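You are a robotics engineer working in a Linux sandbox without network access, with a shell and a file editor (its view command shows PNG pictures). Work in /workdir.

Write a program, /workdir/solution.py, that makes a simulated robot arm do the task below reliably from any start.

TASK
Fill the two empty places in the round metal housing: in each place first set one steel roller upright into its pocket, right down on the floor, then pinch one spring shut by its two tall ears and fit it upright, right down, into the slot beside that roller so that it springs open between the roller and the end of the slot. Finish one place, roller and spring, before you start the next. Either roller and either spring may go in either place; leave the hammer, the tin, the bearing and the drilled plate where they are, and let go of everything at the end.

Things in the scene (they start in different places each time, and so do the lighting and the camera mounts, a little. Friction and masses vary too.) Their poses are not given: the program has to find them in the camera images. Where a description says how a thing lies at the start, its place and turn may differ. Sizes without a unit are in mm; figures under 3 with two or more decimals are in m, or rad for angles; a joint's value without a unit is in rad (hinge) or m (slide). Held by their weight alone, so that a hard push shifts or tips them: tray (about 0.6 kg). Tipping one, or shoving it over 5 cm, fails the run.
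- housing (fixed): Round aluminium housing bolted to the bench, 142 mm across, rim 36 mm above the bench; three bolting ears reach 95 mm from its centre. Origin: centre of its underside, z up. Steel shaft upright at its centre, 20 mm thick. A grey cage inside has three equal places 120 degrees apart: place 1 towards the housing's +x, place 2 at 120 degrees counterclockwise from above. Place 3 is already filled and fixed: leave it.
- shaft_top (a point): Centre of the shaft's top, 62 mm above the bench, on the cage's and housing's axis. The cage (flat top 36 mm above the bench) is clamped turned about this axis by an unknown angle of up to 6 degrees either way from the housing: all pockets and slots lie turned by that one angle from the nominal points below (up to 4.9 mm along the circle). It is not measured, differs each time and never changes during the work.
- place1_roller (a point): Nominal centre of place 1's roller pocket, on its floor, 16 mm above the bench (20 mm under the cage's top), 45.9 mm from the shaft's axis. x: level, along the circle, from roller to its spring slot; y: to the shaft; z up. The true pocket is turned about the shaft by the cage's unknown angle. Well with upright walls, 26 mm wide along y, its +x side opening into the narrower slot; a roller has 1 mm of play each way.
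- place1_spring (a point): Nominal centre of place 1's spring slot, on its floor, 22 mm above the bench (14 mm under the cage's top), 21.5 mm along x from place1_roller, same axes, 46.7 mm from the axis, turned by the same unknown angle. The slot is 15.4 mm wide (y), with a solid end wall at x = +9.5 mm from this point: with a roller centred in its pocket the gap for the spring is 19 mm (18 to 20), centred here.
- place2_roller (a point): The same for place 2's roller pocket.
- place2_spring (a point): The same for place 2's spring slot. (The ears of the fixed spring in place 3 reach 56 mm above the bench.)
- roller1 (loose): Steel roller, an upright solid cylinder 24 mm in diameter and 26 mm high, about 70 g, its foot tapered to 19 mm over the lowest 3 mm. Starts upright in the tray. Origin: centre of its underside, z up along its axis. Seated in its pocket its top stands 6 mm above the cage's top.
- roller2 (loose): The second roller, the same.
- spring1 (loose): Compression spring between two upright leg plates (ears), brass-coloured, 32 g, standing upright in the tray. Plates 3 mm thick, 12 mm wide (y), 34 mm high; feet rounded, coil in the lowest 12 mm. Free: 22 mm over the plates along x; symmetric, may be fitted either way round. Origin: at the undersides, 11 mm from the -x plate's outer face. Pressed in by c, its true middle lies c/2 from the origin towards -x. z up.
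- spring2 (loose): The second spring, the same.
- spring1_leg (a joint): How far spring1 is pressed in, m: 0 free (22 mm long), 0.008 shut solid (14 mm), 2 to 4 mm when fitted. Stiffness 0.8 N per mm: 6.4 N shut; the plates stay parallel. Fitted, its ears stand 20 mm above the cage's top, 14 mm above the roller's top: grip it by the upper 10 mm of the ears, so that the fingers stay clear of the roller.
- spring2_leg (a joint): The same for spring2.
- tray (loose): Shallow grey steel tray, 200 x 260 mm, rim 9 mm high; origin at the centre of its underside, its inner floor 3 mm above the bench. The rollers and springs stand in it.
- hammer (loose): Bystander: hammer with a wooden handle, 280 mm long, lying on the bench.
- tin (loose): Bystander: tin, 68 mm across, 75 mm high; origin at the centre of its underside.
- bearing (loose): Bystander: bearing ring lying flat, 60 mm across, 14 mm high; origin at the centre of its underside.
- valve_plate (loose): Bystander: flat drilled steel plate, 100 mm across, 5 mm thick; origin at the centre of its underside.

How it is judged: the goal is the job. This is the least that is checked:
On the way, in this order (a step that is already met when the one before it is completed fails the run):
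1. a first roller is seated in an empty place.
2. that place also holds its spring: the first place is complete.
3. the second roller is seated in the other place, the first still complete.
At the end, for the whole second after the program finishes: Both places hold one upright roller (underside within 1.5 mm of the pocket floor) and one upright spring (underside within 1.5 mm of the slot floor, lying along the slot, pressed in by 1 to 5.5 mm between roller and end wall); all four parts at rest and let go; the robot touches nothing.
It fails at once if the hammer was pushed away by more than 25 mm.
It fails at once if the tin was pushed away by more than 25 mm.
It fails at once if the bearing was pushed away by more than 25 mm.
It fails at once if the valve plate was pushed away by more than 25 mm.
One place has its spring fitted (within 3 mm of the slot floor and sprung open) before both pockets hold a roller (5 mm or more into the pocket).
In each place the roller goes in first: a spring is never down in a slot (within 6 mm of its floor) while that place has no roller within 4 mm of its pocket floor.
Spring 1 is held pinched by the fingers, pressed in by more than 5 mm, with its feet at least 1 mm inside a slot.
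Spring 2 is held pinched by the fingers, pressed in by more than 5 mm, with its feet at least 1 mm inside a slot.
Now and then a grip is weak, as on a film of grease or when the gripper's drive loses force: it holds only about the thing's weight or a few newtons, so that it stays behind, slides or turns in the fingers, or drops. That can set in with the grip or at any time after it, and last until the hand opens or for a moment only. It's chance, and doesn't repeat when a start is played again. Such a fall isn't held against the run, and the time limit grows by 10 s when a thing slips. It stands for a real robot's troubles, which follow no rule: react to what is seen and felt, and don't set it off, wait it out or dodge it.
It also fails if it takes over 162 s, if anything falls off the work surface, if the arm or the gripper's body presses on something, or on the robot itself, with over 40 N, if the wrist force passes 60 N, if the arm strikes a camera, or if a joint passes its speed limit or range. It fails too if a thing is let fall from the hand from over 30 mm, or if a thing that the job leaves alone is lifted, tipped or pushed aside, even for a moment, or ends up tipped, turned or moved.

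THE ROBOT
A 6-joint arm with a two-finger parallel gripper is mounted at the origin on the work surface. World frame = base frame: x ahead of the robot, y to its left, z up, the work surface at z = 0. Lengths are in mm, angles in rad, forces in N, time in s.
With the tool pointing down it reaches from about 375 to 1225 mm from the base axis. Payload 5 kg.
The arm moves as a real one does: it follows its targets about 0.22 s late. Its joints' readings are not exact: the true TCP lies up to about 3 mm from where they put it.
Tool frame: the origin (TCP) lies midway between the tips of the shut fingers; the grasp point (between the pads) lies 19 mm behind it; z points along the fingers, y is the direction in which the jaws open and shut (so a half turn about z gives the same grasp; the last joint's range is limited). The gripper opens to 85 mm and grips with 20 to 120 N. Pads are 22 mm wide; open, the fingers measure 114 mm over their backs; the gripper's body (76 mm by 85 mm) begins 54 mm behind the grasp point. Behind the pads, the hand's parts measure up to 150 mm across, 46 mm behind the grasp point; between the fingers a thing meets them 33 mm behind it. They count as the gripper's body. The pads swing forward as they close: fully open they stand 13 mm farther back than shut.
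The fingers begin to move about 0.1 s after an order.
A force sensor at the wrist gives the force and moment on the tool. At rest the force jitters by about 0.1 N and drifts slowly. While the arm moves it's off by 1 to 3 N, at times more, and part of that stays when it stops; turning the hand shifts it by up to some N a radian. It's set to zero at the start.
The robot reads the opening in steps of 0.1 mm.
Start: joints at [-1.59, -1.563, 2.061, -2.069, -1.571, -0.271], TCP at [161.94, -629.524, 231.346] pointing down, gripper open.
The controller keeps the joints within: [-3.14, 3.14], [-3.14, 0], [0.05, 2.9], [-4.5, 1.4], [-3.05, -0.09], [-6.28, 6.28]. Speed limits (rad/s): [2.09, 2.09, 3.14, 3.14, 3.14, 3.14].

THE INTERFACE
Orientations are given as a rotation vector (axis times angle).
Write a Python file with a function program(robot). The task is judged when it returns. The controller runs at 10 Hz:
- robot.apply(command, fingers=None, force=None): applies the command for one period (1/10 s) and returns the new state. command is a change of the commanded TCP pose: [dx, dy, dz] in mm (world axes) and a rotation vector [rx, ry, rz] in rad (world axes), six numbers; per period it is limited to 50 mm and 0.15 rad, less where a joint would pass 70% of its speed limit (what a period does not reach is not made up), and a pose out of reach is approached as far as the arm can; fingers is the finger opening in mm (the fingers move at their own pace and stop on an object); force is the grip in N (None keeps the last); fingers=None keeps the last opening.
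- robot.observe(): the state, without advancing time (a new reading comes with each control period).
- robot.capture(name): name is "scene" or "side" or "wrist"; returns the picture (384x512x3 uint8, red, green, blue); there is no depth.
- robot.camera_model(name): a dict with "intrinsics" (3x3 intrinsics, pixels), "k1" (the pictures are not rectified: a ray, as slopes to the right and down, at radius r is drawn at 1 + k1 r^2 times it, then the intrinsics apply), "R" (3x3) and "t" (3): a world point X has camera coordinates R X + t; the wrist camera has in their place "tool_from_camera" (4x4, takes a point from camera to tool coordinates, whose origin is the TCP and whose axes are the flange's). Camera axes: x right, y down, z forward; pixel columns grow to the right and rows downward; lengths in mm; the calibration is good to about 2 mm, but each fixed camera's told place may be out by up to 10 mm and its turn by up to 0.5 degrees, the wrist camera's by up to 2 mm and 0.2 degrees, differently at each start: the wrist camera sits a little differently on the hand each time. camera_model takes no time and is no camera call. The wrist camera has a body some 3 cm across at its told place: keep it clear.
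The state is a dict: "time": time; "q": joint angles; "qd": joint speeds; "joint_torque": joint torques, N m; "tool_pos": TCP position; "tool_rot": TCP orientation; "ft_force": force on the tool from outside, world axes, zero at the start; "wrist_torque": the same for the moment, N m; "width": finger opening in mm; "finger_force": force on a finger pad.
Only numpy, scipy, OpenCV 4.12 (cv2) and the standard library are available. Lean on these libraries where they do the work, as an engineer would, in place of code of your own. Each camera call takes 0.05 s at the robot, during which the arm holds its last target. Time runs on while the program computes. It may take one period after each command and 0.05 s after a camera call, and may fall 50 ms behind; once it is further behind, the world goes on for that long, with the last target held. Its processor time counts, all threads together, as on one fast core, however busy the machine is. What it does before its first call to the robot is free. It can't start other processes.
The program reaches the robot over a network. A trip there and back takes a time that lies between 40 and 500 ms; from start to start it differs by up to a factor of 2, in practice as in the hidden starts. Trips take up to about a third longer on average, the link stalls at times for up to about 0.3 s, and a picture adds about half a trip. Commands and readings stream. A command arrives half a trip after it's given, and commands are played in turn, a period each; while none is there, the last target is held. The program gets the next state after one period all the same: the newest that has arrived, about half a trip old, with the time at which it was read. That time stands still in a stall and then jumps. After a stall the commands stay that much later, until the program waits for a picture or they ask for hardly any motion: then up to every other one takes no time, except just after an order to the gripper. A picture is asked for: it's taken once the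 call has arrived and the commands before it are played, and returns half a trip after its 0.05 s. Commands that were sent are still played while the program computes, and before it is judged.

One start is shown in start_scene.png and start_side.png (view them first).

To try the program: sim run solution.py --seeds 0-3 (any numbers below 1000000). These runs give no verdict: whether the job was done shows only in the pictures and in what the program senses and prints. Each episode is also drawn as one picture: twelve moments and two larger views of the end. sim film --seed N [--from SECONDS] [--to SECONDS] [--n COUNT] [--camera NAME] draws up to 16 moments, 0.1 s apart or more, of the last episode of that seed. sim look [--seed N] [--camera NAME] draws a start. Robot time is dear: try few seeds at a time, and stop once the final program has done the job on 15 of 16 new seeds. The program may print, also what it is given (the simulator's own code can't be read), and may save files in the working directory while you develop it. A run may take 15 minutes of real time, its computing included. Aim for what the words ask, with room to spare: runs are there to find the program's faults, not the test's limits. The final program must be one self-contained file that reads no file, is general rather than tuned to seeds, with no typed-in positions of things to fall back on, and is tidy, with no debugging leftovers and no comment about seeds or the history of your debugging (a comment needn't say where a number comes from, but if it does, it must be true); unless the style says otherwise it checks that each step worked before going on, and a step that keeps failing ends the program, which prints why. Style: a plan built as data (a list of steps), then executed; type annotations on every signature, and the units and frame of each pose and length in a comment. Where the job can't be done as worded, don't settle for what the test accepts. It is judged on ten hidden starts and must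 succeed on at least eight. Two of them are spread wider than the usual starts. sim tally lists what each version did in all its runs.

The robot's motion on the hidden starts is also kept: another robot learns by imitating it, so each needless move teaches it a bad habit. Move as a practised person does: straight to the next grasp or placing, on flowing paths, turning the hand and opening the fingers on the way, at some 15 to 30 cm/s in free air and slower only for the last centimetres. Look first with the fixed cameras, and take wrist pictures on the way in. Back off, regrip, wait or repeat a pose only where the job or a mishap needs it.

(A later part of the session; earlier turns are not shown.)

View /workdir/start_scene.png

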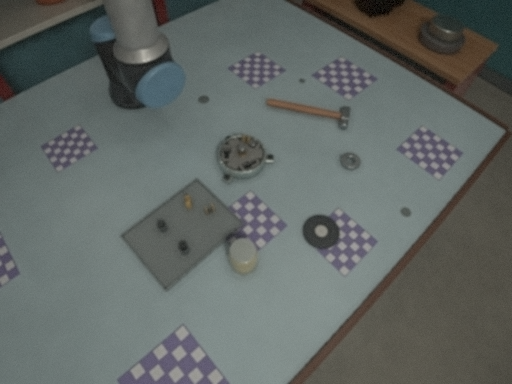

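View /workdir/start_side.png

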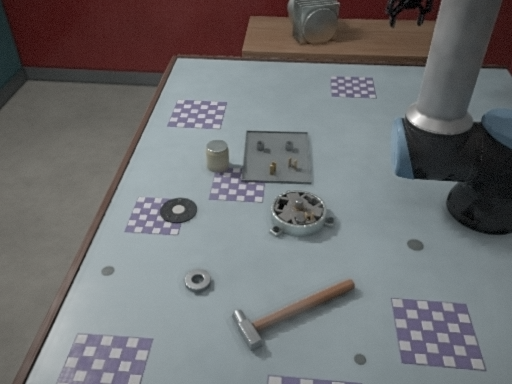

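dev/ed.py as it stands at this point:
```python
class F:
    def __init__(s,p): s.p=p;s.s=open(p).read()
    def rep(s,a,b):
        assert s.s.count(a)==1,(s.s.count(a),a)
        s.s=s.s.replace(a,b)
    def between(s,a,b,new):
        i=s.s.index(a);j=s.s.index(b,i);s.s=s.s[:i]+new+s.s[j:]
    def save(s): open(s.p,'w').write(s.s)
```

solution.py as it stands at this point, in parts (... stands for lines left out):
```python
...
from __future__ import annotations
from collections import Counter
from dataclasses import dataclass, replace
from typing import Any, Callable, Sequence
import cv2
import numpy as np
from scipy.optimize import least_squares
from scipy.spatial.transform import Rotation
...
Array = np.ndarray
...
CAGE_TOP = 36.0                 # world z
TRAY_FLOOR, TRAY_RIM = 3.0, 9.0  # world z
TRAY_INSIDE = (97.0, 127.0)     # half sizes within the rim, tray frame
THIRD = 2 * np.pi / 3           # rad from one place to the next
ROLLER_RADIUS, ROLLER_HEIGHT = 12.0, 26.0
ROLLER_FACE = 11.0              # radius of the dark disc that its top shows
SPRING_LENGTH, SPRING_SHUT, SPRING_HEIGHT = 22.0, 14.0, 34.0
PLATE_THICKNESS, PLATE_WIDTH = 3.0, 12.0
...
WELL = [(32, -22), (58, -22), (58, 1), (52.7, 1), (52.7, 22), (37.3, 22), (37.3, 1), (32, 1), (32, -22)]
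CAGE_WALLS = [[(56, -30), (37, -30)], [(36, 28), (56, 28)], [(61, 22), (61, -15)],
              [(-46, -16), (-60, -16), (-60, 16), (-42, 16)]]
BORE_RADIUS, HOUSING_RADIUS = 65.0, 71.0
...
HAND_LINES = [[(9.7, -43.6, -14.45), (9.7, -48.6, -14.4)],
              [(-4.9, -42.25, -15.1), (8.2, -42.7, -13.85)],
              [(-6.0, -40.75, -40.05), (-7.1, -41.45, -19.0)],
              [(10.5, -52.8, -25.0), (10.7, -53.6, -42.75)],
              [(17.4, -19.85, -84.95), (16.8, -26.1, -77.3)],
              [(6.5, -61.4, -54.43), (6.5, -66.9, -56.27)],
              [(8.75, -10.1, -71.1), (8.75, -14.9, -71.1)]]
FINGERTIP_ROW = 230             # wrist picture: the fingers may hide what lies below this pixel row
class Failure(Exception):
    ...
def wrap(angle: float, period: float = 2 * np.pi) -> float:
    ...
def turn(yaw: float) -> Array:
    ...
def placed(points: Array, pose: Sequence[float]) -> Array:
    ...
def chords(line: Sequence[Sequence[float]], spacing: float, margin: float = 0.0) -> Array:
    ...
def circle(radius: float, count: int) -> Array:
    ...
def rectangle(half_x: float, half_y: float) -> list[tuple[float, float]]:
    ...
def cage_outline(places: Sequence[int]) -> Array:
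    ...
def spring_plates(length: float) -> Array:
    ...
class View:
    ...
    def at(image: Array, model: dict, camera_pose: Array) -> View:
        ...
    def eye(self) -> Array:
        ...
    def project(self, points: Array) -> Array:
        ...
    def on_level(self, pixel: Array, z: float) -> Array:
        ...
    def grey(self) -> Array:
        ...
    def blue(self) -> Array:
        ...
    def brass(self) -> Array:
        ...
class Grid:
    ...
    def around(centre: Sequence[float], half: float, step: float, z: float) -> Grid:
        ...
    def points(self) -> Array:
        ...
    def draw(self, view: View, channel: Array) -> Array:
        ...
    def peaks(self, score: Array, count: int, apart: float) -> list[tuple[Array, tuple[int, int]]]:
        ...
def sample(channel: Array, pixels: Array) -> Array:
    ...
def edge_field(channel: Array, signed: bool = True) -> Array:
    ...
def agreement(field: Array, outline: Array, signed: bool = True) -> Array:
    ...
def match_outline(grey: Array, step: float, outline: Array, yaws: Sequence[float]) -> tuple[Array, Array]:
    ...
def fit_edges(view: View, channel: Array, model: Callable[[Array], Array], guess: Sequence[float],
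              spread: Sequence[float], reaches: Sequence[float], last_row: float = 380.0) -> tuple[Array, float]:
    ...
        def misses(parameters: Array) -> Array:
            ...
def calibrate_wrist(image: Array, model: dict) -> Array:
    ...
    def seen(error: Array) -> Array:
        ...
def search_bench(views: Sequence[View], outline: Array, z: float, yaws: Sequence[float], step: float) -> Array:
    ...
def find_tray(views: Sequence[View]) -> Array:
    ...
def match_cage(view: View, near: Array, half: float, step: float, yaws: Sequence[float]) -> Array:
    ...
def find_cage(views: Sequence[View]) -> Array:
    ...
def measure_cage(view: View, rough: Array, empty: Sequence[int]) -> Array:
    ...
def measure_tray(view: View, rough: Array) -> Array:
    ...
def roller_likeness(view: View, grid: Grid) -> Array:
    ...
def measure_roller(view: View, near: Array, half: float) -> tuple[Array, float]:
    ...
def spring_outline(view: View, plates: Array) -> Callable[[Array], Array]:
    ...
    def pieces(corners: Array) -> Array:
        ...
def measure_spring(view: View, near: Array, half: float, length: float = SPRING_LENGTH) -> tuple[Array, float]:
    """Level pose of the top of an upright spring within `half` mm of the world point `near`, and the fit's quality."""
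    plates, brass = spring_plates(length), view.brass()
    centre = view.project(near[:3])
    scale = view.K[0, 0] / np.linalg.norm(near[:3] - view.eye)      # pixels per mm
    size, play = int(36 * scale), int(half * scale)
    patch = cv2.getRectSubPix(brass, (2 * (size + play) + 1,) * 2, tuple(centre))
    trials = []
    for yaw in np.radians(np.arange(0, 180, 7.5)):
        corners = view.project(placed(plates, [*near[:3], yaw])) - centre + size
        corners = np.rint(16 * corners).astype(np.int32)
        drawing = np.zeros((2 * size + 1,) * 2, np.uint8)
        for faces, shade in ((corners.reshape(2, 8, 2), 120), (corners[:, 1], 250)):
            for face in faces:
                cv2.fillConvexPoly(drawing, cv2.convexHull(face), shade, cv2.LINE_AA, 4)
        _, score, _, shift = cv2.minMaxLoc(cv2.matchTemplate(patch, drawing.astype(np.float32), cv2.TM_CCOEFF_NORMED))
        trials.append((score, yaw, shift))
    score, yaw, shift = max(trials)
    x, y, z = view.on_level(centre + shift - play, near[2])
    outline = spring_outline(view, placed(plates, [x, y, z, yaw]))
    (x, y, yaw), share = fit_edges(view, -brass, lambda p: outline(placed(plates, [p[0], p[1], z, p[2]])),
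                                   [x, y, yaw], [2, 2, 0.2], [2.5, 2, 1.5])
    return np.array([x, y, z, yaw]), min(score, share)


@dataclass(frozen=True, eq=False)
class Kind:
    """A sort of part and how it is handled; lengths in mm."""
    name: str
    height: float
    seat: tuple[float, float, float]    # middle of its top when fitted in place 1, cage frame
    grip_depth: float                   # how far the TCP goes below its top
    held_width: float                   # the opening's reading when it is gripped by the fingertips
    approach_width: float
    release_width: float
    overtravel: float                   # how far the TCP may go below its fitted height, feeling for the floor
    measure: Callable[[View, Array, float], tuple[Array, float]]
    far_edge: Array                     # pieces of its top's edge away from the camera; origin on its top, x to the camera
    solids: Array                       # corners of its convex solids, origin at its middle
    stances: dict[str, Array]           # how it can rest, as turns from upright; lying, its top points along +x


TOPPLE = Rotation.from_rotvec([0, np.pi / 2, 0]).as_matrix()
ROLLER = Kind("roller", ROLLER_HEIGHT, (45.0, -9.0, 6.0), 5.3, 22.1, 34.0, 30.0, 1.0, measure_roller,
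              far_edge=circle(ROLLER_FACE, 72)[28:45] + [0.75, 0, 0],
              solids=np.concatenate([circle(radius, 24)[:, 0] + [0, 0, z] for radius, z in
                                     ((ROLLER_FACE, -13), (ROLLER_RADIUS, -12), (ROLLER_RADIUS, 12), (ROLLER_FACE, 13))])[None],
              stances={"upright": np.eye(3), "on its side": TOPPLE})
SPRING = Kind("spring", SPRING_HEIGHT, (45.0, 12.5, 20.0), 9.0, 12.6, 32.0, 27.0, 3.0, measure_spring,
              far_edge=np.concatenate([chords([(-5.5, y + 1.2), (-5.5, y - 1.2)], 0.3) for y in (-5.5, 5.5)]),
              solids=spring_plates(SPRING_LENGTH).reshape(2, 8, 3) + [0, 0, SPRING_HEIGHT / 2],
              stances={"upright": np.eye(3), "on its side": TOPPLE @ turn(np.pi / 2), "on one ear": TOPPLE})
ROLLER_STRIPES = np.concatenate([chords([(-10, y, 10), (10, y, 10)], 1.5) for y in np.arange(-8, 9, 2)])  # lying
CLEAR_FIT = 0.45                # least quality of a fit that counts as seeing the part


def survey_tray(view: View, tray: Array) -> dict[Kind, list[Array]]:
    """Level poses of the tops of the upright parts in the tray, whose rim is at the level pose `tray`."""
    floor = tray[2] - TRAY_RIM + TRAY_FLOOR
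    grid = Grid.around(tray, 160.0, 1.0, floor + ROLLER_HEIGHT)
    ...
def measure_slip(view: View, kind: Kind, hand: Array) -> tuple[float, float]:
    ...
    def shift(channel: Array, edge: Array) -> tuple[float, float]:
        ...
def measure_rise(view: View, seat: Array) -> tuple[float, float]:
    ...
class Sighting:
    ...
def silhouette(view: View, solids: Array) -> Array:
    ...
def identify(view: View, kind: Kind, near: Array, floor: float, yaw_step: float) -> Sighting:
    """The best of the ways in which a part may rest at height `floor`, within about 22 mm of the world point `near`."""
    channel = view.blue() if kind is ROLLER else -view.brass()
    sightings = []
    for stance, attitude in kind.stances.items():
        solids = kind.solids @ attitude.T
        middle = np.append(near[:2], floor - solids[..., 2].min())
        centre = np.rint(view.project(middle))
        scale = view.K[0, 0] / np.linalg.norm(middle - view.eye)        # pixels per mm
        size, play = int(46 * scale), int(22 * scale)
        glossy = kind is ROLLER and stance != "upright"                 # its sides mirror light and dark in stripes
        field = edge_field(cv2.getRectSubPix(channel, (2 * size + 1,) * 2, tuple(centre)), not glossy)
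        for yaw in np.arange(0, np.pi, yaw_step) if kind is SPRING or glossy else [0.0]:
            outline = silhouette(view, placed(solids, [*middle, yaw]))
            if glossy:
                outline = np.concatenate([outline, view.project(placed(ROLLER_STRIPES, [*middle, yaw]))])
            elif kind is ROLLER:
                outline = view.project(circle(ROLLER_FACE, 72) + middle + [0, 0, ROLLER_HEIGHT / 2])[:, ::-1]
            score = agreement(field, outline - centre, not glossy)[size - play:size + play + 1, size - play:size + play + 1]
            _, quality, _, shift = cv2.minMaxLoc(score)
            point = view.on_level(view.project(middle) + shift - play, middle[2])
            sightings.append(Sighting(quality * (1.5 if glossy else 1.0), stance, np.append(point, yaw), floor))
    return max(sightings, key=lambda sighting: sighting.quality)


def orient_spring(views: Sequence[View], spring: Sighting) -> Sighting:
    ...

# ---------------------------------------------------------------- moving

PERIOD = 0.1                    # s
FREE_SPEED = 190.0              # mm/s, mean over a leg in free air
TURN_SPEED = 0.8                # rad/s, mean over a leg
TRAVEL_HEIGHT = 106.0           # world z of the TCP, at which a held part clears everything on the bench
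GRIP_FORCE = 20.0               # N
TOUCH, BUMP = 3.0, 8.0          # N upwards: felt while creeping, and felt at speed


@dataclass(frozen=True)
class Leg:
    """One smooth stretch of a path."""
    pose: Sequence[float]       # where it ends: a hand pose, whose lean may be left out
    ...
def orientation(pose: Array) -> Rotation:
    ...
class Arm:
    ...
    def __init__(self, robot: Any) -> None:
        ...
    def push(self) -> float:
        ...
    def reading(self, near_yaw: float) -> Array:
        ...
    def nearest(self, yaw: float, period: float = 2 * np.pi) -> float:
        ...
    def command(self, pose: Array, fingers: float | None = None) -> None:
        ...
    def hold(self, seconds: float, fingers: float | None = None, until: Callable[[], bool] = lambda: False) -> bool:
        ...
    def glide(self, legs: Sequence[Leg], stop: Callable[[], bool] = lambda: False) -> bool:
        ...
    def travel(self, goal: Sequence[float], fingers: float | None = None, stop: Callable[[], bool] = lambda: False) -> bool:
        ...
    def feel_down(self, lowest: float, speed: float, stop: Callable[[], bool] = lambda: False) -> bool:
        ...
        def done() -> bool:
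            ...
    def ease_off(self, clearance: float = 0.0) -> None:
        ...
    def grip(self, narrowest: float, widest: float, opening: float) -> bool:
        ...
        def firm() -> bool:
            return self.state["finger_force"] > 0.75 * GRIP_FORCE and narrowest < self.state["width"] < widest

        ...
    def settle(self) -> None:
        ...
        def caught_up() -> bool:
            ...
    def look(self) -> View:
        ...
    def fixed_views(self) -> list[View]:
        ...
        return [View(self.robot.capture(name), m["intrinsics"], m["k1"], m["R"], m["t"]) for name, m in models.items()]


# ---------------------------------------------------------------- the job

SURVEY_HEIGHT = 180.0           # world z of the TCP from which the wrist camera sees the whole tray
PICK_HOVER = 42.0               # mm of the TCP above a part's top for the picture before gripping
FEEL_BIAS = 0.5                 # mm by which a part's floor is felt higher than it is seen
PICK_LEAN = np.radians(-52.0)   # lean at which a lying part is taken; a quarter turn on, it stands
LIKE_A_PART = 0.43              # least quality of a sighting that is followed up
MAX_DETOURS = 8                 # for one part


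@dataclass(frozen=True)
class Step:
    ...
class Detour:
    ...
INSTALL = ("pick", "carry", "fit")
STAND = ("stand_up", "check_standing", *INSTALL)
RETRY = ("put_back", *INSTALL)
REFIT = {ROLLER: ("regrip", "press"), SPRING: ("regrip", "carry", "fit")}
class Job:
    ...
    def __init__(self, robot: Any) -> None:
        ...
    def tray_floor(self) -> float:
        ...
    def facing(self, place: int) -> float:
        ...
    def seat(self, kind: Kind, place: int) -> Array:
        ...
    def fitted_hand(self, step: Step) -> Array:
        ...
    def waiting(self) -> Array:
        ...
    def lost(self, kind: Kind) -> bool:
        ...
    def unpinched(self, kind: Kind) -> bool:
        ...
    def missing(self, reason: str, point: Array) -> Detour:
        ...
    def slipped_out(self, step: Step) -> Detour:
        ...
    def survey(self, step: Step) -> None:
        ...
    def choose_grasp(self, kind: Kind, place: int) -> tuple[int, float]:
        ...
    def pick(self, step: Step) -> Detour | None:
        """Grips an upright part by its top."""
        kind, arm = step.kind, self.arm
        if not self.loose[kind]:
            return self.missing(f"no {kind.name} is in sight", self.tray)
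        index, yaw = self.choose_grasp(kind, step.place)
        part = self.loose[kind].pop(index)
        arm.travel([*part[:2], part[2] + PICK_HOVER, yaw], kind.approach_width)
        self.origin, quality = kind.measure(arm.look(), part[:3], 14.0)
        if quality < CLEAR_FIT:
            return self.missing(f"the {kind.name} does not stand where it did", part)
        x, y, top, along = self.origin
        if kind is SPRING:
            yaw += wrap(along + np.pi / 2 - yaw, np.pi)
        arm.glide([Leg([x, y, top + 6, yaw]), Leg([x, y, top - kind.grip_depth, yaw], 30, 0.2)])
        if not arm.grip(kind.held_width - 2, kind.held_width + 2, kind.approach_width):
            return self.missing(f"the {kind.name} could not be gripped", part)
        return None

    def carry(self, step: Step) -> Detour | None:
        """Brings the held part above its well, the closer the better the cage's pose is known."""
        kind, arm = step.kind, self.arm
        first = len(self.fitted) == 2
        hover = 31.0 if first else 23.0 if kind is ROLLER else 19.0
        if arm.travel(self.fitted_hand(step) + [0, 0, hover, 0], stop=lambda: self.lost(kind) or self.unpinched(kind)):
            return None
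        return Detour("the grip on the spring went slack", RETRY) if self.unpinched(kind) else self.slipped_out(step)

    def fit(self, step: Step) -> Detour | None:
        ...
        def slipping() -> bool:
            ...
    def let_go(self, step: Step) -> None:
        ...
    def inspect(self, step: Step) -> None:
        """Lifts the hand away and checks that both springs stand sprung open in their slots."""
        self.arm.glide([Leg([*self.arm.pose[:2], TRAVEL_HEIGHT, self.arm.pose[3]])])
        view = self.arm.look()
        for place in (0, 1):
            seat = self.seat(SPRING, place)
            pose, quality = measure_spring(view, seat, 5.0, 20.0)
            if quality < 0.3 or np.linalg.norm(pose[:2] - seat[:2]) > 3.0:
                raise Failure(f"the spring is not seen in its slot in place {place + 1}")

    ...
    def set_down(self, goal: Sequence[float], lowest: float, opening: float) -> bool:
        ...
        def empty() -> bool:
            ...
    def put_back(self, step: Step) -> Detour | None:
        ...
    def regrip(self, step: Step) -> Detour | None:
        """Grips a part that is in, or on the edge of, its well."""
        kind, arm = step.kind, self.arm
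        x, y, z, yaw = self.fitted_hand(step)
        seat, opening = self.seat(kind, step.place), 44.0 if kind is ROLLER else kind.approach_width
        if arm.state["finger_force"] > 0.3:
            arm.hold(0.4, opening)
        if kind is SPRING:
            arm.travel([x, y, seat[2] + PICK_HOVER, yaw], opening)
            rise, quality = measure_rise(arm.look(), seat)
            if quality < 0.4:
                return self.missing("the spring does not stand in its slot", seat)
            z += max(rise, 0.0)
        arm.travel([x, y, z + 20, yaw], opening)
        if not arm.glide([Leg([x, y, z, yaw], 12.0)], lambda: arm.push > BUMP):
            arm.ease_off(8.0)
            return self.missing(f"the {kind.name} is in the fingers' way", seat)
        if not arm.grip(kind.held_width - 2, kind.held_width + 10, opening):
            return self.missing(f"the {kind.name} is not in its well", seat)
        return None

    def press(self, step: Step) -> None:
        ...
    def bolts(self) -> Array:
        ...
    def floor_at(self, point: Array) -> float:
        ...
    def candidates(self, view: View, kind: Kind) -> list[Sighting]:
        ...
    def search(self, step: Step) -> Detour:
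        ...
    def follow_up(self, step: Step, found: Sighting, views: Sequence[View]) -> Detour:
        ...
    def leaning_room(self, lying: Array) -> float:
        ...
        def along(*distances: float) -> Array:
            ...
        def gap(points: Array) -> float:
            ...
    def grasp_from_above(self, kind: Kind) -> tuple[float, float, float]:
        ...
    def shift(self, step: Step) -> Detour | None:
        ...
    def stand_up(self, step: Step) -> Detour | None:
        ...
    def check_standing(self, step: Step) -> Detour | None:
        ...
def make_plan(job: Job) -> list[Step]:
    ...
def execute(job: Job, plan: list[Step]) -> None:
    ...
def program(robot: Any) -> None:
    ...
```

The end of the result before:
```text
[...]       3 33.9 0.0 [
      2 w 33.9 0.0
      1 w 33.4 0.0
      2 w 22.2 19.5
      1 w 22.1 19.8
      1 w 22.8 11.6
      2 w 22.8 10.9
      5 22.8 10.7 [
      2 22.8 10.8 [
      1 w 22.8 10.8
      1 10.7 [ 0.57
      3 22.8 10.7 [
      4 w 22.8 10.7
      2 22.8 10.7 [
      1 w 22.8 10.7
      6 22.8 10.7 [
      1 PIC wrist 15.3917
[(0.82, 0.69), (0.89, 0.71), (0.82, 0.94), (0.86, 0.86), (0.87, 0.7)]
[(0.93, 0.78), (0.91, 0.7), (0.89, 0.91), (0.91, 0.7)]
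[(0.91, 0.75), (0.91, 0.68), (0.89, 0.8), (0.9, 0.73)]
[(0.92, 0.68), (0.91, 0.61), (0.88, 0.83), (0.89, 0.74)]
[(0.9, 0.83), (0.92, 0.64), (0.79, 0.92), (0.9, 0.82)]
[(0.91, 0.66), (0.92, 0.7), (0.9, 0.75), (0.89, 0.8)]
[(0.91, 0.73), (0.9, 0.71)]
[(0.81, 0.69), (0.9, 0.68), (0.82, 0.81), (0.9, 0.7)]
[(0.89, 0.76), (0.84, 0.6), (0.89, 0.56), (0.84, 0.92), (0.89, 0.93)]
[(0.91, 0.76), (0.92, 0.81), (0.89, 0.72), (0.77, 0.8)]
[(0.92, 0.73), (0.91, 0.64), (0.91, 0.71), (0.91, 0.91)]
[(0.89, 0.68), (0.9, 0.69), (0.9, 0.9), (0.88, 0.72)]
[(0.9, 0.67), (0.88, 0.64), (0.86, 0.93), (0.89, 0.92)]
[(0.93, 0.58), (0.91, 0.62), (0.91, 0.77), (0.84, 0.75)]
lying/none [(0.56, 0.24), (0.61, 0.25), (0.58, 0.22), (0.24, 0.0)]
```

```bash
cd /workdir; python3 - <<'E'
import sys;sys.path.insert(0,'dev')
from ed import F
f=F('dev/part1.py')
f.rep("min(score, share)","(score + share) / 2")
f.rep("CLEAR_FIT = 0.45 ","CLEAR_FIT = 0.52 ")
f.save()
f=F('dev/part2.py')
f.rep("if quality < 0.4:\n                return self.missing","if quality < CLEAR_FIT:\n                return self.missing")
f.rep("if quality < 0.3 or","if quality < CLEAR_FIT or")
f.rep("GRIP_FORCE = 20.0               # N\n","GRIP_FORCE, FIRM_GRIP = 20.0, 15.0  # N on a pad: ordered, and the least that counts as firm\n")
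f.rep("> 0.75 * GRIP_FORCE","> FIRM_GRIP")
f.between("        first = len(self.fitted) == 2","    def fit(",'''        hover = FIRST_HOVER if len(self.fitted) == 2 else kind.hover

        def slack() -> bool:
            """A weak grip on a roller is worth turning back for only while it is still over its starting point."""
            close = np.linalg.norm(arm.state["tool_pos"] - self.origin[:3]) < 40
            return self.unpinched(kind) or (close and arm.state["finger_force"] < FIRM_GRIP)

        if arm.travel(self.fitted_hand(step) + [0, 0, hover, 0], stop=lambda: self.lost(kind) or slack()):
            return None
        return self.slipped_out(step) if self.lost(kind) else Detour(f"the grip on the {kind.name} went slack", RETRY)

''')
f.rep("FEEL_BIAS = ","FIRST_HOVER = 31.0              # mm of the first part above its fitted height, the cage being only roughly known\nFEEL_BIAS = ")
f.save()
f=F('dev/part1.py')
f.between("ROLLER = Kind(","ROLLER_STRIPES",'''ROLLER = Kind("roller", ROLLER_HEIGHT, seat=(45.0, -9.0, 6.0), grip_depth=5.3, held_width=22.1, approach_width=34.0,
              release_width=30.0, hover=23.0, overtravel=1.0, measure=measure_roller,
              far_edge=circle(ROLLER_FACE, 72)[28:45] + [0.75, 0, 0],
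              solids=np.concatenate([circle(radius, 24)[:, 0] + [0, 0, z] for radius, z in (
                  (ROLLER_FACE, -13), (ROLLER_RADIUS, -12), (ROLLER_RADIUS, 12), (ROLLER_FACE, 13))])[None],
              stances={"upright": np.eye(3), "on its side": TOPPLE})
SPRING = Kind("spring", SPRING_HEIGHT, seat=(45.0, 12.5, 20.0), grip_depth=9.0, held_width=12.6, approach_width=32.0,
              release_width=27.0, hover=19.0, overtravel=3.0, measure=measure_spring,
              far_edge=np.concatenate([chords([(-5.5, y + 1.2), (-5.5, y - 1.2)], 0.3) for y in (-5.5, 5.5)]),
              solids=spring_plates(SPRING_LENGTH).reshape(2, 8, 3) + [0, 0, SPRING_HEIGHT / 2],
              stances={"upright": np.eye(3), "on its side": TOPPLE @ turn(np.pi / 2), "on one ear": TOPPLE})
# Lines along a lying roller, where its highlights run; origin at its middle, x along its axis.
''')
f.rep("  # lying\n","\n")
f.rep('''    approach_width: float
    release_width: float
''','''    approach_width: float               # opening on the way to it
    release_width: float                # opening once it is fitted
    hover: float                        # how far above its fitted height it is held for the last picture
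''')
f.save()
E
cat dev/part1.py dev/part2.py > solution.py; wc solution.py; python3 -m pyflakes solution.py; awk 'length>125{print FILENAME": "FNR": "length}' solution.py; sed -n '/^# -* the job/,$p' solution.py
```

```text
 1150  7754 61803 solution.py
solution.py: 767: 126
solution.py: 1024: 130
# ---------------------------------------------------------------- the job

SURVEY_HEIGHT = 180.0           # world z of the TCP from which the wrist camera sees the whole tray
PICK_HOVER = 42.0               # mm of the TCP above a part's top for the picture before gripping
FIRST_HOVER = 31.0              # mm of the first part above its fitted height, the cage being only roughly known
FEEL_BIAS = 0.5                 # mm by which a part's floor is felt higher than it is seen
PICK_LEAN = np.radians(-52.0)   # lean at which a lying part is taken; a quarter turn on, it stands
LIKE_A_PART = 0.43              # least quality of a sighting that is followed up
MAX_DETOURS = 8                 # for one part


@dataclass(frozen=True)
class Step:
    """One entry of the plan: the name of a method of Job, and the part and the place (0 or 1) that it is about."""
    action: str
    kind: Kind | None = None
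    place: int | None = None


@dataclass(frozen=True)
class Detour:
    """Why a part's remaining steps cannot follow, and the actions that replace them."""
    reason: str
    actions: tuple[str, ...]


INSTALL = ("pick", "carry", "fit")
STAND = ("stand_up", "check_standing", *INSTALL)
RETRY = ("put_back", *INSTALL)
REFIT = {ROLLER: ("regrip", "press"), SPRING: ("regrip", "carry", "fit")}


class Job:
    """What is known of the scene, and the actions. An action returns None if it worked, or else a Detour."""

    def __init__(self, robot: Any) -> None:
        self.arm = Arm(robot)
        views = self.arm.fixed_views()
        self.tray = find_tray(views)                    # level pose of its rim
        self.cage = find_cage(views)                    # level pose of the cage frame
        self.loose: dict[Kind, list[Array]] = {ROLLER: [], SPRING: []}  # level poses of waiting parts' tops
        self.fitted: list[tuple[Kind, int]] = [(ROLLER, 2), (SPRING, 2)]
        self.origin = self.tray                         # level pose of the top of the part in work, where it stood
        self.last_seen = self.tray[:3]                  # world point from which to search for that part
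        self.dropped: Sighting | None = None

    @property
    def tray_floor(self) -> float:
        """World z."""
        return self.tray[2] - TRAY_RIM + TRAY_FLOOR

    def facing(self, place: int) -> float:
        """Yaw that has the jaws along a place's slot and the camera over the cage."""
        return self.arm.nearest(self.cage[3] + place * THIRD + np.pi)

    def seat(self, kind: Kind, place: int) -> Array:
        """World point of a fitted part's top."""
        return placed(turn(place * THIRD) @ kind.seat, self.cage)

    def fitted_hand(self, step: Step) -> Array:
        """Level pose of the TCP when it holds the step's part on its floor."""
        return np.append(self.seat(step.kind, step.place) + [0, 0, FEEL_BIAS - step.kind.grip_depth], self.facing(step.place))

    def waiting(self) -> Array:
        """World (x, y) of all the waiting parts."""
        return np.array([pose[:2] for poses in self.loose.values() for pose in poses]).reshape(-1, 2)

    def lost(self, kind: Kind) -> bool:
        return self.arm.state["width"] < kind.held_width - 4.0

    def unpinched(self, kind: Kind) -> bool:
        return kind is SPRING and self.arm.state["width"] > SPRING_SHUT + 0.5

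    def missing(self, reason: str, point: Array) -> Detour:
        """The part is somewhere around a world point."""
        self.last_seen = np.array(point[:3])
        return Detour(reason, ("search",))

    def slipped_out(self, step: Step) -> Detour:
        """What to do about a part that has left the fingers, by where that happened."""
        kind, where = step.kind, self.arm.last_held
        off_seat = np.linalg.norm(where[:2] - self.seat(kind, step.place)[:2])
        if np.linalg.norm(where - self.origin[:3]) < 15:
            self.loose[kind].append(self.origin)
            return Detour(f"the {kind.name} stayed behind", INSTALL)
        if off_seat < 2.5:
            return Detour(f"the {kind.name} slipped into its well", REFIT[kind])
        if kind is ROLLER and off_seat < 15:
            return Detour("the roller fell on the edge of its pocket", ("regrip", *RETRY))
        return self.missing(f"the {kind.name} was dropped", where)

    # ---- the planned actions

    def survey(self, step: Step) -> None:
        """Finds the parts from above the tray, on the way to the first of them."""
        yaw = self.arm.pose[3] + np.clip(self.facing(step.place) - self.arm.pose[3], -1.5, 1.5)
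        self.arm.glide([Leg([*placed([-32, 0, 0], [*self.tray[:3], yaw])[:2], SURVEY_HEIGHT, yaw])])
        view = self.arm.look()
        self.tray = measure_tray(view, self.tray)
        self.tray[2] = (self.tray[2] + TRAY_RIM) / 2    # the seen and the nominal height are about equally good
        self.loose = survey_tray(view, self.tray)

    def choose_grasp(self, kind: Kind, place: int) -> tuple[int, float]:
        """Index of the waiting part, and the yaw, that take least travel and turning and leave the fingers room."""
        here, there = self.arm.pose[3], self.facing(place)
        options = []
        for index, part in enumerate(self.loose[kind]):
            others = self.waiting()[np.any(self.waiting() != part[:2], axis=1)]
            way = np.linalg.norm(part[:2] - self.arm.pose[:2]) + np.linalg.norm(part[:2] - self.cage[:2])
            period = np.pi if kind is SPRING else np.pi / 12
            for yaw in self.arm.nearest(part[3] + np.pi / 2, period) + period * np.arange(-12, 13):
                outside = np.maximum(np.abs((others - part[:2]) @ turn(yaw)[:2, :2]) - [11, 31], 0)  # of the open fingers
                crowding = np.maximum(20 - np.linalg.norm(outside, axis=1), 0).sum()
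                if abs(yaw) < 5.0:
                    options.append((way + 60 * ((yaw - here) ** 2 + (yaw - there) ** 2) + 100 * crowding, index, yaw))
        return min(options)[1:]

    def pick(self, step: Step) -> Detour | None:
        """Grips an upright part by its top."""
        kind, arm = step.kind, self.arm
        if not self.loose[kind]:
            return self.missing(f"no {kind.name} is in sight", self.tray)
        index, yaw = self.choose_grasp(kind, step.place)
        part = self.loose[kind].pop(index)
        arm.travel([*part[:2], part[2] + PICK_HOVER, yaw], kind.approach_width)
        self.origin, quality = kind.measure(arm.look(), part[:3], 14.0)
        if quality < CLEAR_FIT:
            return self.missing(f"the {kind.name} does not stand where it did", part)
        x, y, top, along = self.origin
        if kind is SPRING:
            yaw += wrap(along + np.pi / 2 - yaw, np.pi)
        arm.glide([Leg([x, y, top + 6, yaw]), Leg([x, y, top - kind.grip_depth, yaw], 30, 0.2)])
        if not arm.grip(kind.held_width - 2, kind.held_width + 2, kind.approach_width):
            return self.missing(f"the {kind.name} could not be gripped", part)
        return None

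    def carry(self, step: Step) -> Detour | None:
        """Brings the held part above its well, the closer the better the cage's pose is known."""
        kind, arm = step.kind, self.arm
        hover = FIRST_HOVER if len(self.fitted) == 2 else kind.hover

        def slack() -> bool:
            """A weak grip on a roller is worth turning back for only while it is still over its starting point."""
            close = np.linalg.norm(arm.state["tool_pos"] - self.origin[:3]) < 40
            return self.unpinched(kind) or (close and arm.state["finger_force"] < FIRM_GRIP)

        if arm.travel(self.fitted_hand(step) + [0, 0, hover, 0], stop=lambda: self.lost(kind) or slack()):
            return None
        return self.slipped_out(step) if self.lost(kind) else Detour(f"the grip on the {kind.name} went slack", RETRY)

    def fit(self, step: Step) -> Detour | None:
        """Lowers the held part into its well until the floor is felt, and lets go."""
        kind, arm = step.kind, self.arm
        view = arm.look()
        self.cage = measure_cage(view, self.cage, [k for k in (0, 1) if (ROLLER, k) not in self.fitted])
        if self.lost(kind):
            return self.slipped_out(step)
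        slide, swing = measure_slip(view, kind, arm.pose)
        if self.unpinched(kind) or abs(swing) > 1.2 or not -3.0 < slide < kind.grip_depth:
            return Detour(f"the {kind.name} has shifted in the fingers", RETRY)

        def slipping() -> bool:
            return self.lost(kind) or self.unpinched(kind)

        x, y, z, yaw = self.fitted_hand(step)
        slow = z + kind.grip_depth + 1                  # below this, fingers that have lost the part would strike it
        arm.glide([Leg([x, y, min(arm.pose[2], z + 23), yaw], 40), Leg([x, y, slow, yaw], 25, 0.1),
                   Leg([x, y, z + (slide if slide > 1.0 else 0.0), yaw], 5, 0.3)], lambda: arm.push > BUMP or slipping())
        touched = arm.feel_down(z - kind.overtravel, 1.0, slipping)
        if self.lost(kind):
            arm.ease_off(8.0)
            return self.slipped_out(step)
        if arm.pose[2] > slow:
            return Detour(f"the {kind.name} did not enter its well", RETRY)
        if kind is SPRING and (self.unpinched(kind) or not touched):
            return Detour("the spring's floor was not felt", REFIT[SPRING])
        return self.let_go(step)

    def let_go(self, step: Step) -> None:
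        self.arm.hold(0.3, step.kind.release_width)
        self.fitted.append((step.kind, step.place))

    def inspect(self, step: Step) -> None:
        """Lifts the hand away and checks that both springs stand sprung open in their slots."""
        self.arm.glide([Leg([*self.arm.pose[:2], TRAVEL_HEIGHT, self.arm.pose[3]])])
        view = self.arm.look()
        for place in (0, 1):
            seat = self.seat(SPRING, place)
            pose, quality = measure_spring(view, seat, 5.0, 20.0)
            if quality < CLEAR_FIT or np.linalg.norm(pose[:2] - seat[:2]) > 3.0:
                raise Failure(f"the spring is not seen in its slot in place {place + 1}")

    # ---- the actions after a mishap

    def set_down(self, goal: Sequence[float], lowest: float, opening: float) -> bool:
        """Goes to a hand pose, feels down to world z `lowest` at most and lets go; False if the part was lost first."""
        arm = self.arm

        def empty() -> bool:
            return arm.state["width"] < 6.0

        if not arm.travel(goal, stop=empty):
            return False
        arm.settle()
        arm.hold(0.2)
        arm.rest_force = arm.state["ft_force"][2]
        arm.feel_down(lowest, 1.8, empty)
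        held = not empty()
        arm.hold(0.4, opening)
        return held

    def put_back(self, step: Step) -> Detour | None:
        """Stands the held part where it came from, to grip it anew."""
        kind = step.kind
        x, y, top, along = self.origin
        yaw = self.arm.nearest(along + np.pi / 2, np.pi) if kind is SPRING else self.arm.pose[3]
        if not self.set_down([x, y, top + 1, yaw], top - kind.grip_depth - 14, 40.0):
            return self.slipped_out(step)
        self.loose[kind].append(self.origin)
        return None

    def regrip(self, step: Step) -> Detour | None:
        """Grips a part that is in, or on the edge of, its well."""
        kind, arm = step.kind, self.arm
        x, y, z, yaw = self.fitted_hand(step)
        seat, opening = self.seat(kind, step.place), 44.0 if kind is ROLLER else kind.approach_width
        if arm.state["finger_force"] > 0.3:
            arm.hold(0.4, opening)
        if kind is SPRING:
            arm.travel([x, y, seat[2] + PICK_HOVER, yaw], opening)
            rise, quality = measure_rise(arm.look(), seat)
            if quality < CLEAR_FIT:
                return self.missing("the spring does not stand in its slot", seat)
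            z += max(rise, 0.0)
        arm.travel([x, y, z + 20, yaw], opening)
        if not arm.glide([Leg([x, y, z, yaw], 12.0)], lambda: arm.push > BUMP):
            arm.ease_off(8.0)
            return self.missing(f"the {kind.name} is in the fingers' way", seat)
        if not arm.grip(kind.held_width - 2, kind.held_width + 10, opening):
            return self.missing(f"the {kind.name} is not in its well", seat)
        return None

    def press(self, step: Step) -> None:
        """Makes sure that a roller gripped in its pocket is on the floor, and lets go."""
        self.arm.settle()
        self.arm.feel_down(self.fitted_hand(step)[2] - step.kind.overtravel, 1.0)
        self.let_go(step)

    def bolts(self) -> Array:
        """World points of the housing's bolting ears, to within the cage's unknown turn."""
        return placed([turn(k * THIRD) @ [-83, 0, -20] for k in range(3)], self.cage)

    def floor_at(self, point: Array) -> float:
        """World z of what lies under a world point."""
        if np.linalg.norm(point[:2] - self.cage[:2]) < HOUSING_RADIUS:
            return self.cage[2]
        in_tray = np.all(np.abs((point[:2] - self.tray[:2]) @ turn(self.tray[3])[:2, :2]) < TRAY_INSIDE)
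        return self.tray_floor if in_tray else self.tray_floor - TRAY_FLOOR

    def candidates(self, view: View, kind: Kind) -> list[Sighting]:
        """Things that look like the missing part and are not accounted for, the likeliest first."""
        known = [(np.append(point, 20.0), 20.0) for point in self.waiting()]    # world points and radii
        if kind is ROLLER:      # the housing's dark hollows and bolts would pass for one
            known += [(self.cage[:3], HOUSING_RADIUS + 4)] + [(point, 19.0) for point in self.bolts()]
        else:                   # the shaft's bush is of brass too
            known += [(self.cage[:3], 20.0)] + [(self.seat(*p) - [0, 0, 8], 16.0) for p in self.fitted if p[0] is SPRING]
        grid = Grid.around(self.last_seen, 250.0, 2.0, 15.0)
        points = grid.points()
        picture, pixels = grid.draw(view, view.blue() if kind is ROLLER else view.brass()), view.project(points)
        if kind is ROLLER:      # dark, once its highlights are taken out
            picture = -cv2.morphologyEx(picture, cv2.MORPH_OPEN, np.ones((7, 7), np.uint8))
        blobs = cv2.GaussianBlur(picture, (0, 0), 3.5) - cv2.GaussianBlur(picture, (0, 0), 9.0)
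        blobs[np.any((pixels < 5) | (pixels > [506, FINGERTIP_ROW + 8]), axis=2)] = -1
        for point, radius in known:
            blobs[np.linalg.norm(points - view.on_level(view.project(point), grid.z), axis=2) < 1.05 * radius] = -1
        sightings = []
        for point, cell in grid.peaks(blobs, 10, 22.0):
            raised = view.on_level(pixels[cell], self.cage[2] + 12)
            near = raised if self.floor_at(raised) == self.cage[2] else point
            sighting = identify(view, kind, near, self.floor_at(near), np.radians(15))
            if all(np.linalg.norm(sighting.pose[:2] - other[:2]) > radius - 4 for other, radius in known):
                far = np.linalg.norm(sighting.pose[:2] - self.last_seen[:2])
                sightings.append(replace(sighting, quality=sighting.quality - far / 1500))
        return sorted((s for s in sightings if s.quality > LIKE_A_PART), key=lambda s: -s.quality)

    def search(self, step: Step) -> Detour:
        """Looks for the missing part around where it was last seen, from both sides if need be, then from close above it."""
        kind, arm = step.kind, self.arm
        for half_turns in (0, 1):
            yaw = arm.nearest(arm.pose[3] + half_turns * np.pi)
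            arm.travel([*placed([-30, 0, 0], [*self.last_seen, yaw])[:2], SURVEY_HEIGHT + 30, yaw], 85.0)
            wide = arm.look()
            for rough in self.candidates(wide, kind)[:2]:
                arm.travel([*placed([-70, 0, 0], [*rough.pose[:3], yaw])[:2], 85.0, yaw])
                close = arm.look()
                found = identify(close, kind, rough.pose, self.floor_at(rough.pose), np.radians(5))
                if found.quality > LIKE_A_PART:
                    return self.follow_up(step, found, [wide, close])
        raise Failure(f"the {kind.name} that slipped is nowhere to be seen")

    def follow_up(self, step: Step, found: Sighting, views: Sequence[View]) -> Detour:
        """What to do with a part that was found."""
        kind = step.kind
        if found.stance == "upright":
            if np.linalg.norm(found.pose[:2] - self.seat(kind, step.place)[:2]) < 3:
                return Detour(f"the {kind.name} stands in its well", REFIT[kind])
            if found.floor != self.cage[2]:
                self.loose[kind].append(np.array([*found.pose[:2], found.floor + kind.height, found.pose[3]]))
                return Detour(f"the {kind.name} was found upright", INSTALL)
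        if kind is SPRING:
            self.dropped = orient_spring(views, found)
        else:                   # its ends look alike: take the one with more room for its top
            self.dropped = replace(found, pose=max(found.pose, found.pose + [0, 0, 0, np.pi], key=self.leaning_room))
        if found.floor == self.tray_floor and self.leaning_room(self.dropped.pose) > -5:
            return Detour(f"the {kind.name} lies {found.stance}", STAND)
        return Detour(f"the {kind.name} has to be moved before it can be stood up", ("shift", "search"))

    def leaning_room(self, lying: Array) -> float:
        """Room to spare (mm) for the leaning hand at a lying part's level pose: from other parts, outside things and the base."""
        def along(*distances: float) -> Array:
            return placed([[d, 0, 0] for d in distances], lying)[:, :2]

        def gap(points: Array) -> float:
            return np.linalg.norm(points[:, None] - self.waiting(), axis=2).min(initial=200.0)

        in_tray = np.abs((along(0, 130) - self.tray[:2]) @ turn(self.tray[3])[:2, :2])
        return min(gap(along(-15, 10, 35)) - 45, gap(along(55, 75, 95)) - 58,
                   (TRAY_INSIDE - in_tray - [[35], [15]]).min(), np.linalg.norm(along(230, -180), axis=1).min() - 400)

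    def grasp_from_above(self, kind: Kind) -> tuple[float, float, float]:
        """Yaw, opening and world z of the TCP for the dropped part that keep the fingers off what is around it."""
        part = self.dropped
        corners = (kind.solids @ kind.stances[part.stance].T).reshape(-1, 3)
        discs = [(point, 13.0) for point in self.waiting()]     # world (x, y) and radius of obstacles
        if part.floor == self.cage[2]:
            discs += [(self.cage[:2], 10.0)] + [(self.seat(*p)[:2], 11.0) for p in self.fitted if p[0] is SPRING]
        else:
            discs += [(self.cage[:2], HOUSING_RADIUS)] + [(point[:2], 13.0) for point in self.bolts()]
        options = []
        for preference, jaws in enumerate((0, 1) if part.stance != "upright" else (1, 0)):     # axis in the part's frame
            opening, yaw = np.ptp(corners[:, jaws]) + 10, part.pose[3] + (1 - jaws) * np.pi / 2
            tips = placed([[x, side * (opening / 2 + y), 0] for x in (-11, 0, 11) for y in (0, 5, 10) for side in (-1, 1)],
                          [*part.pose[:3], yaw])[:, :2]
            room = min(np.linalg.norm(tips - centre, axis=1).min() - radius for centre, radius in discs)
            past_rim = (np.abs((tips - self.tray[:2]) @ turn(self.tray[3])[:2, :2]) - TRAY_INSIDE).max(1)
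            on_rim = bool(np.any(np.abs(past_rim - 1.5) < 6))
            z = part.floor + (8.0 if part.floor == self.cage[2] else 4.0)       # a fitted roller stands out by 6
            options.append((min(room, 3.0) - on_rim + 0.5 * preference, self.arm.nearest(yaw, np.pi), opening,
                            max(z, self.tray[2] + 1.5) if on_rim else z))
        return max(options)[1:]

    def shift(self, step: Step) -> Detour | None:
        """Moves the dropped part, as it lies, to where the tray has room for standing it up."""
        arm, (x, y, _, along), floor = self.arm, self.dropped.pose, self.dropped.floor
        spots = [np.append(placed([u, v, 0], self.tray), yaw) for u in np.arange(-54, 55, 18)
                 for v in np.arange(-84, 85, 21) for yaw in np.arange(0, 2 * np.pi, np.pi / 12)]
        spot = max(spots, key=lambda pose: min(self.leaning_room(pose), 18) - abs(wrap(pose[3] - along)))
        if self.leaning_room(spot) < 0:
            raise Failure(f"there is no room to stand the {step.kind.name} up")
        yaw, opening, z = self.grasp_from_above(step.kind)
        arm.travel([x, y, floor + 42, yaw], opening)
        if not arm.glide([Leg([x, y, z + 5, yaw], 20), Leg([x, y, z, yaw], 6, 0.3)], lambda: arm.push > BUMP):
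            arm.ease_off(1.5)
        height = arm.pose[2] - floor
        if not arm.grip(8.0, opening - 4, opening):
            return self.missing(f"the dropped {step.kind.name} could not be gripped", self.dropped.pose)
        slack = 24.0 if floor == self.cage[2] else 2.0  # taken from the cage, it may hang askew
        goal = [*spot[:2], self.tray_floor + height + slack, arm.nearest(yaw + spot[3] - along)]
        if not self.set_down(goal, self.tray_floor + 2, opening):
            return self.missing(f"the {step.kind.name} was dropped", arm.last_held)
        self.last_seen = spot[:3]
        return None

    def stand_up(self, step: Step) -> Detour | None:
        """Grips a lying part with the hand leaning over its top end, swings it upright and sets it down."""
        kind, arm, floor = step.kind, self.arm, self.tray_floor
        above_foot, above_floor = 13.0, 11.0            # where the TCP goes on the lying part
        x, y, _ = placed([above_foot - kind.height / 2, 0, 0], self.dropped.pose)
        yaw, upright = arm.nearest(self.dropped.pose[3] + np.pi), PICK_LEAN + np.pi / 2
        if abs(arm.pose[4]) < 0.1:
            arm.travel([x, y, floor + 90, yaw], 38.0)
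        arm.travel([x, y, floor + 45, yaw, PICK_LEAN])
        arm.settle()
        arm.glide([Leg([x, y, floor + above_floor, yaw, PICK_LEAN], 30)])
        if not arm.grip(8.0, 27.0, 38.0):
            return self.missing(f"the lying {kind.name} could not be gripped", self.dropped.pose)
        goal = [x, y, floor + above_foot + 4, yaw, upright]
        arm.glide([Leg([x, y, floor + 35, yaw, PICK_LEAN]), Leg([x, y, floor + 35, yaw, upright], overlap=0.2),
                   Leg(goal, 30, 0.2)])
        if not self.set_down(goal, floor + above_foot - 3, 38.0):
            return self.missing(f"the {kind.name} was dropped", arm.last_held)
        return None

    def check_standing(self, step: Step) -> Detour | None:
        """Rights the hand over a part just stood up. A shallow pinch tells a roller's top from its tapered foot."""
        kind, arm = step.kind, self.arm
        x, y, _, yaw, lean = arm.pose
        top = self.tray_floor + kind.height
        arm.glide([Leg([x, y, top + 20, yaw, lean]), Leg([x, y, top + 20, yaw], overlap=0.2)])
        if kind is ROLLER:
            arm.glide([Leg([x, y, top - 2.3, yaw], 25)])
            if not arm.grip(14.0, 26.0, 38.0):
                return self.missing("the roller was not stood up", arm.pose)
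            arm.hold(0.2)
            tapered = arm.state["width"] < kind.held_width - 1.9
            arm.hold(0.4, 38.0)
            if tapered:
                return Detour("the roller stands on its head", ("stand_up", *STAND))
        along = yaw + (np.pi / 2 if self.dropped.stance == "on its side" else 0.0)
        self.loose[kind].append(np.array([x, y, top, along]))
        return None


def make_plan(job: Job) -> list[Step]:
    """The steps of the job, beginning with the place that needs less turning of the hand."""
    places = sorted((0, 1), key=lambda place: abs(job.facing(place) - job.arm.pose[3]))
    return [Step("survey", place=places[0]),
            *(Step(action, kind, place) for place in places for kind in (ROLLER, SPRING) for action in INSTALL),
            Step("inspect")]


def execute(job: Job, plan: list[Step]) -> None:
    """Runs the steps in turn. A detour replaces the steps that are left for its part."""
    detours: Counter = Counter()
    while plan:
        step, *plan = plan
        detour = getattr(job, step.action)(step)
        if detour is None:
            continue
        part = (step.kind, step.place)
        detours[part] += 1
        if detours[part] > MAX_DETOURS:
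            raise Failure(f"too many tries in place {step.place + 1}: {detour.reason}")
        print(f"Place {step.place + 1}: {detour.reason}.")
        plan = [replace(step, action=action) for action in detour.actions] + [s for s in plan if (s.kind, s.place) != part]


def program(robot: Any) -> None:
    try:
        job = Job(robot)
        execute(job, make_plan(job))
    except Failure as failure:
        print(f"Stopped: {failure}.")
    else:
        print("Both places are filled.")
```

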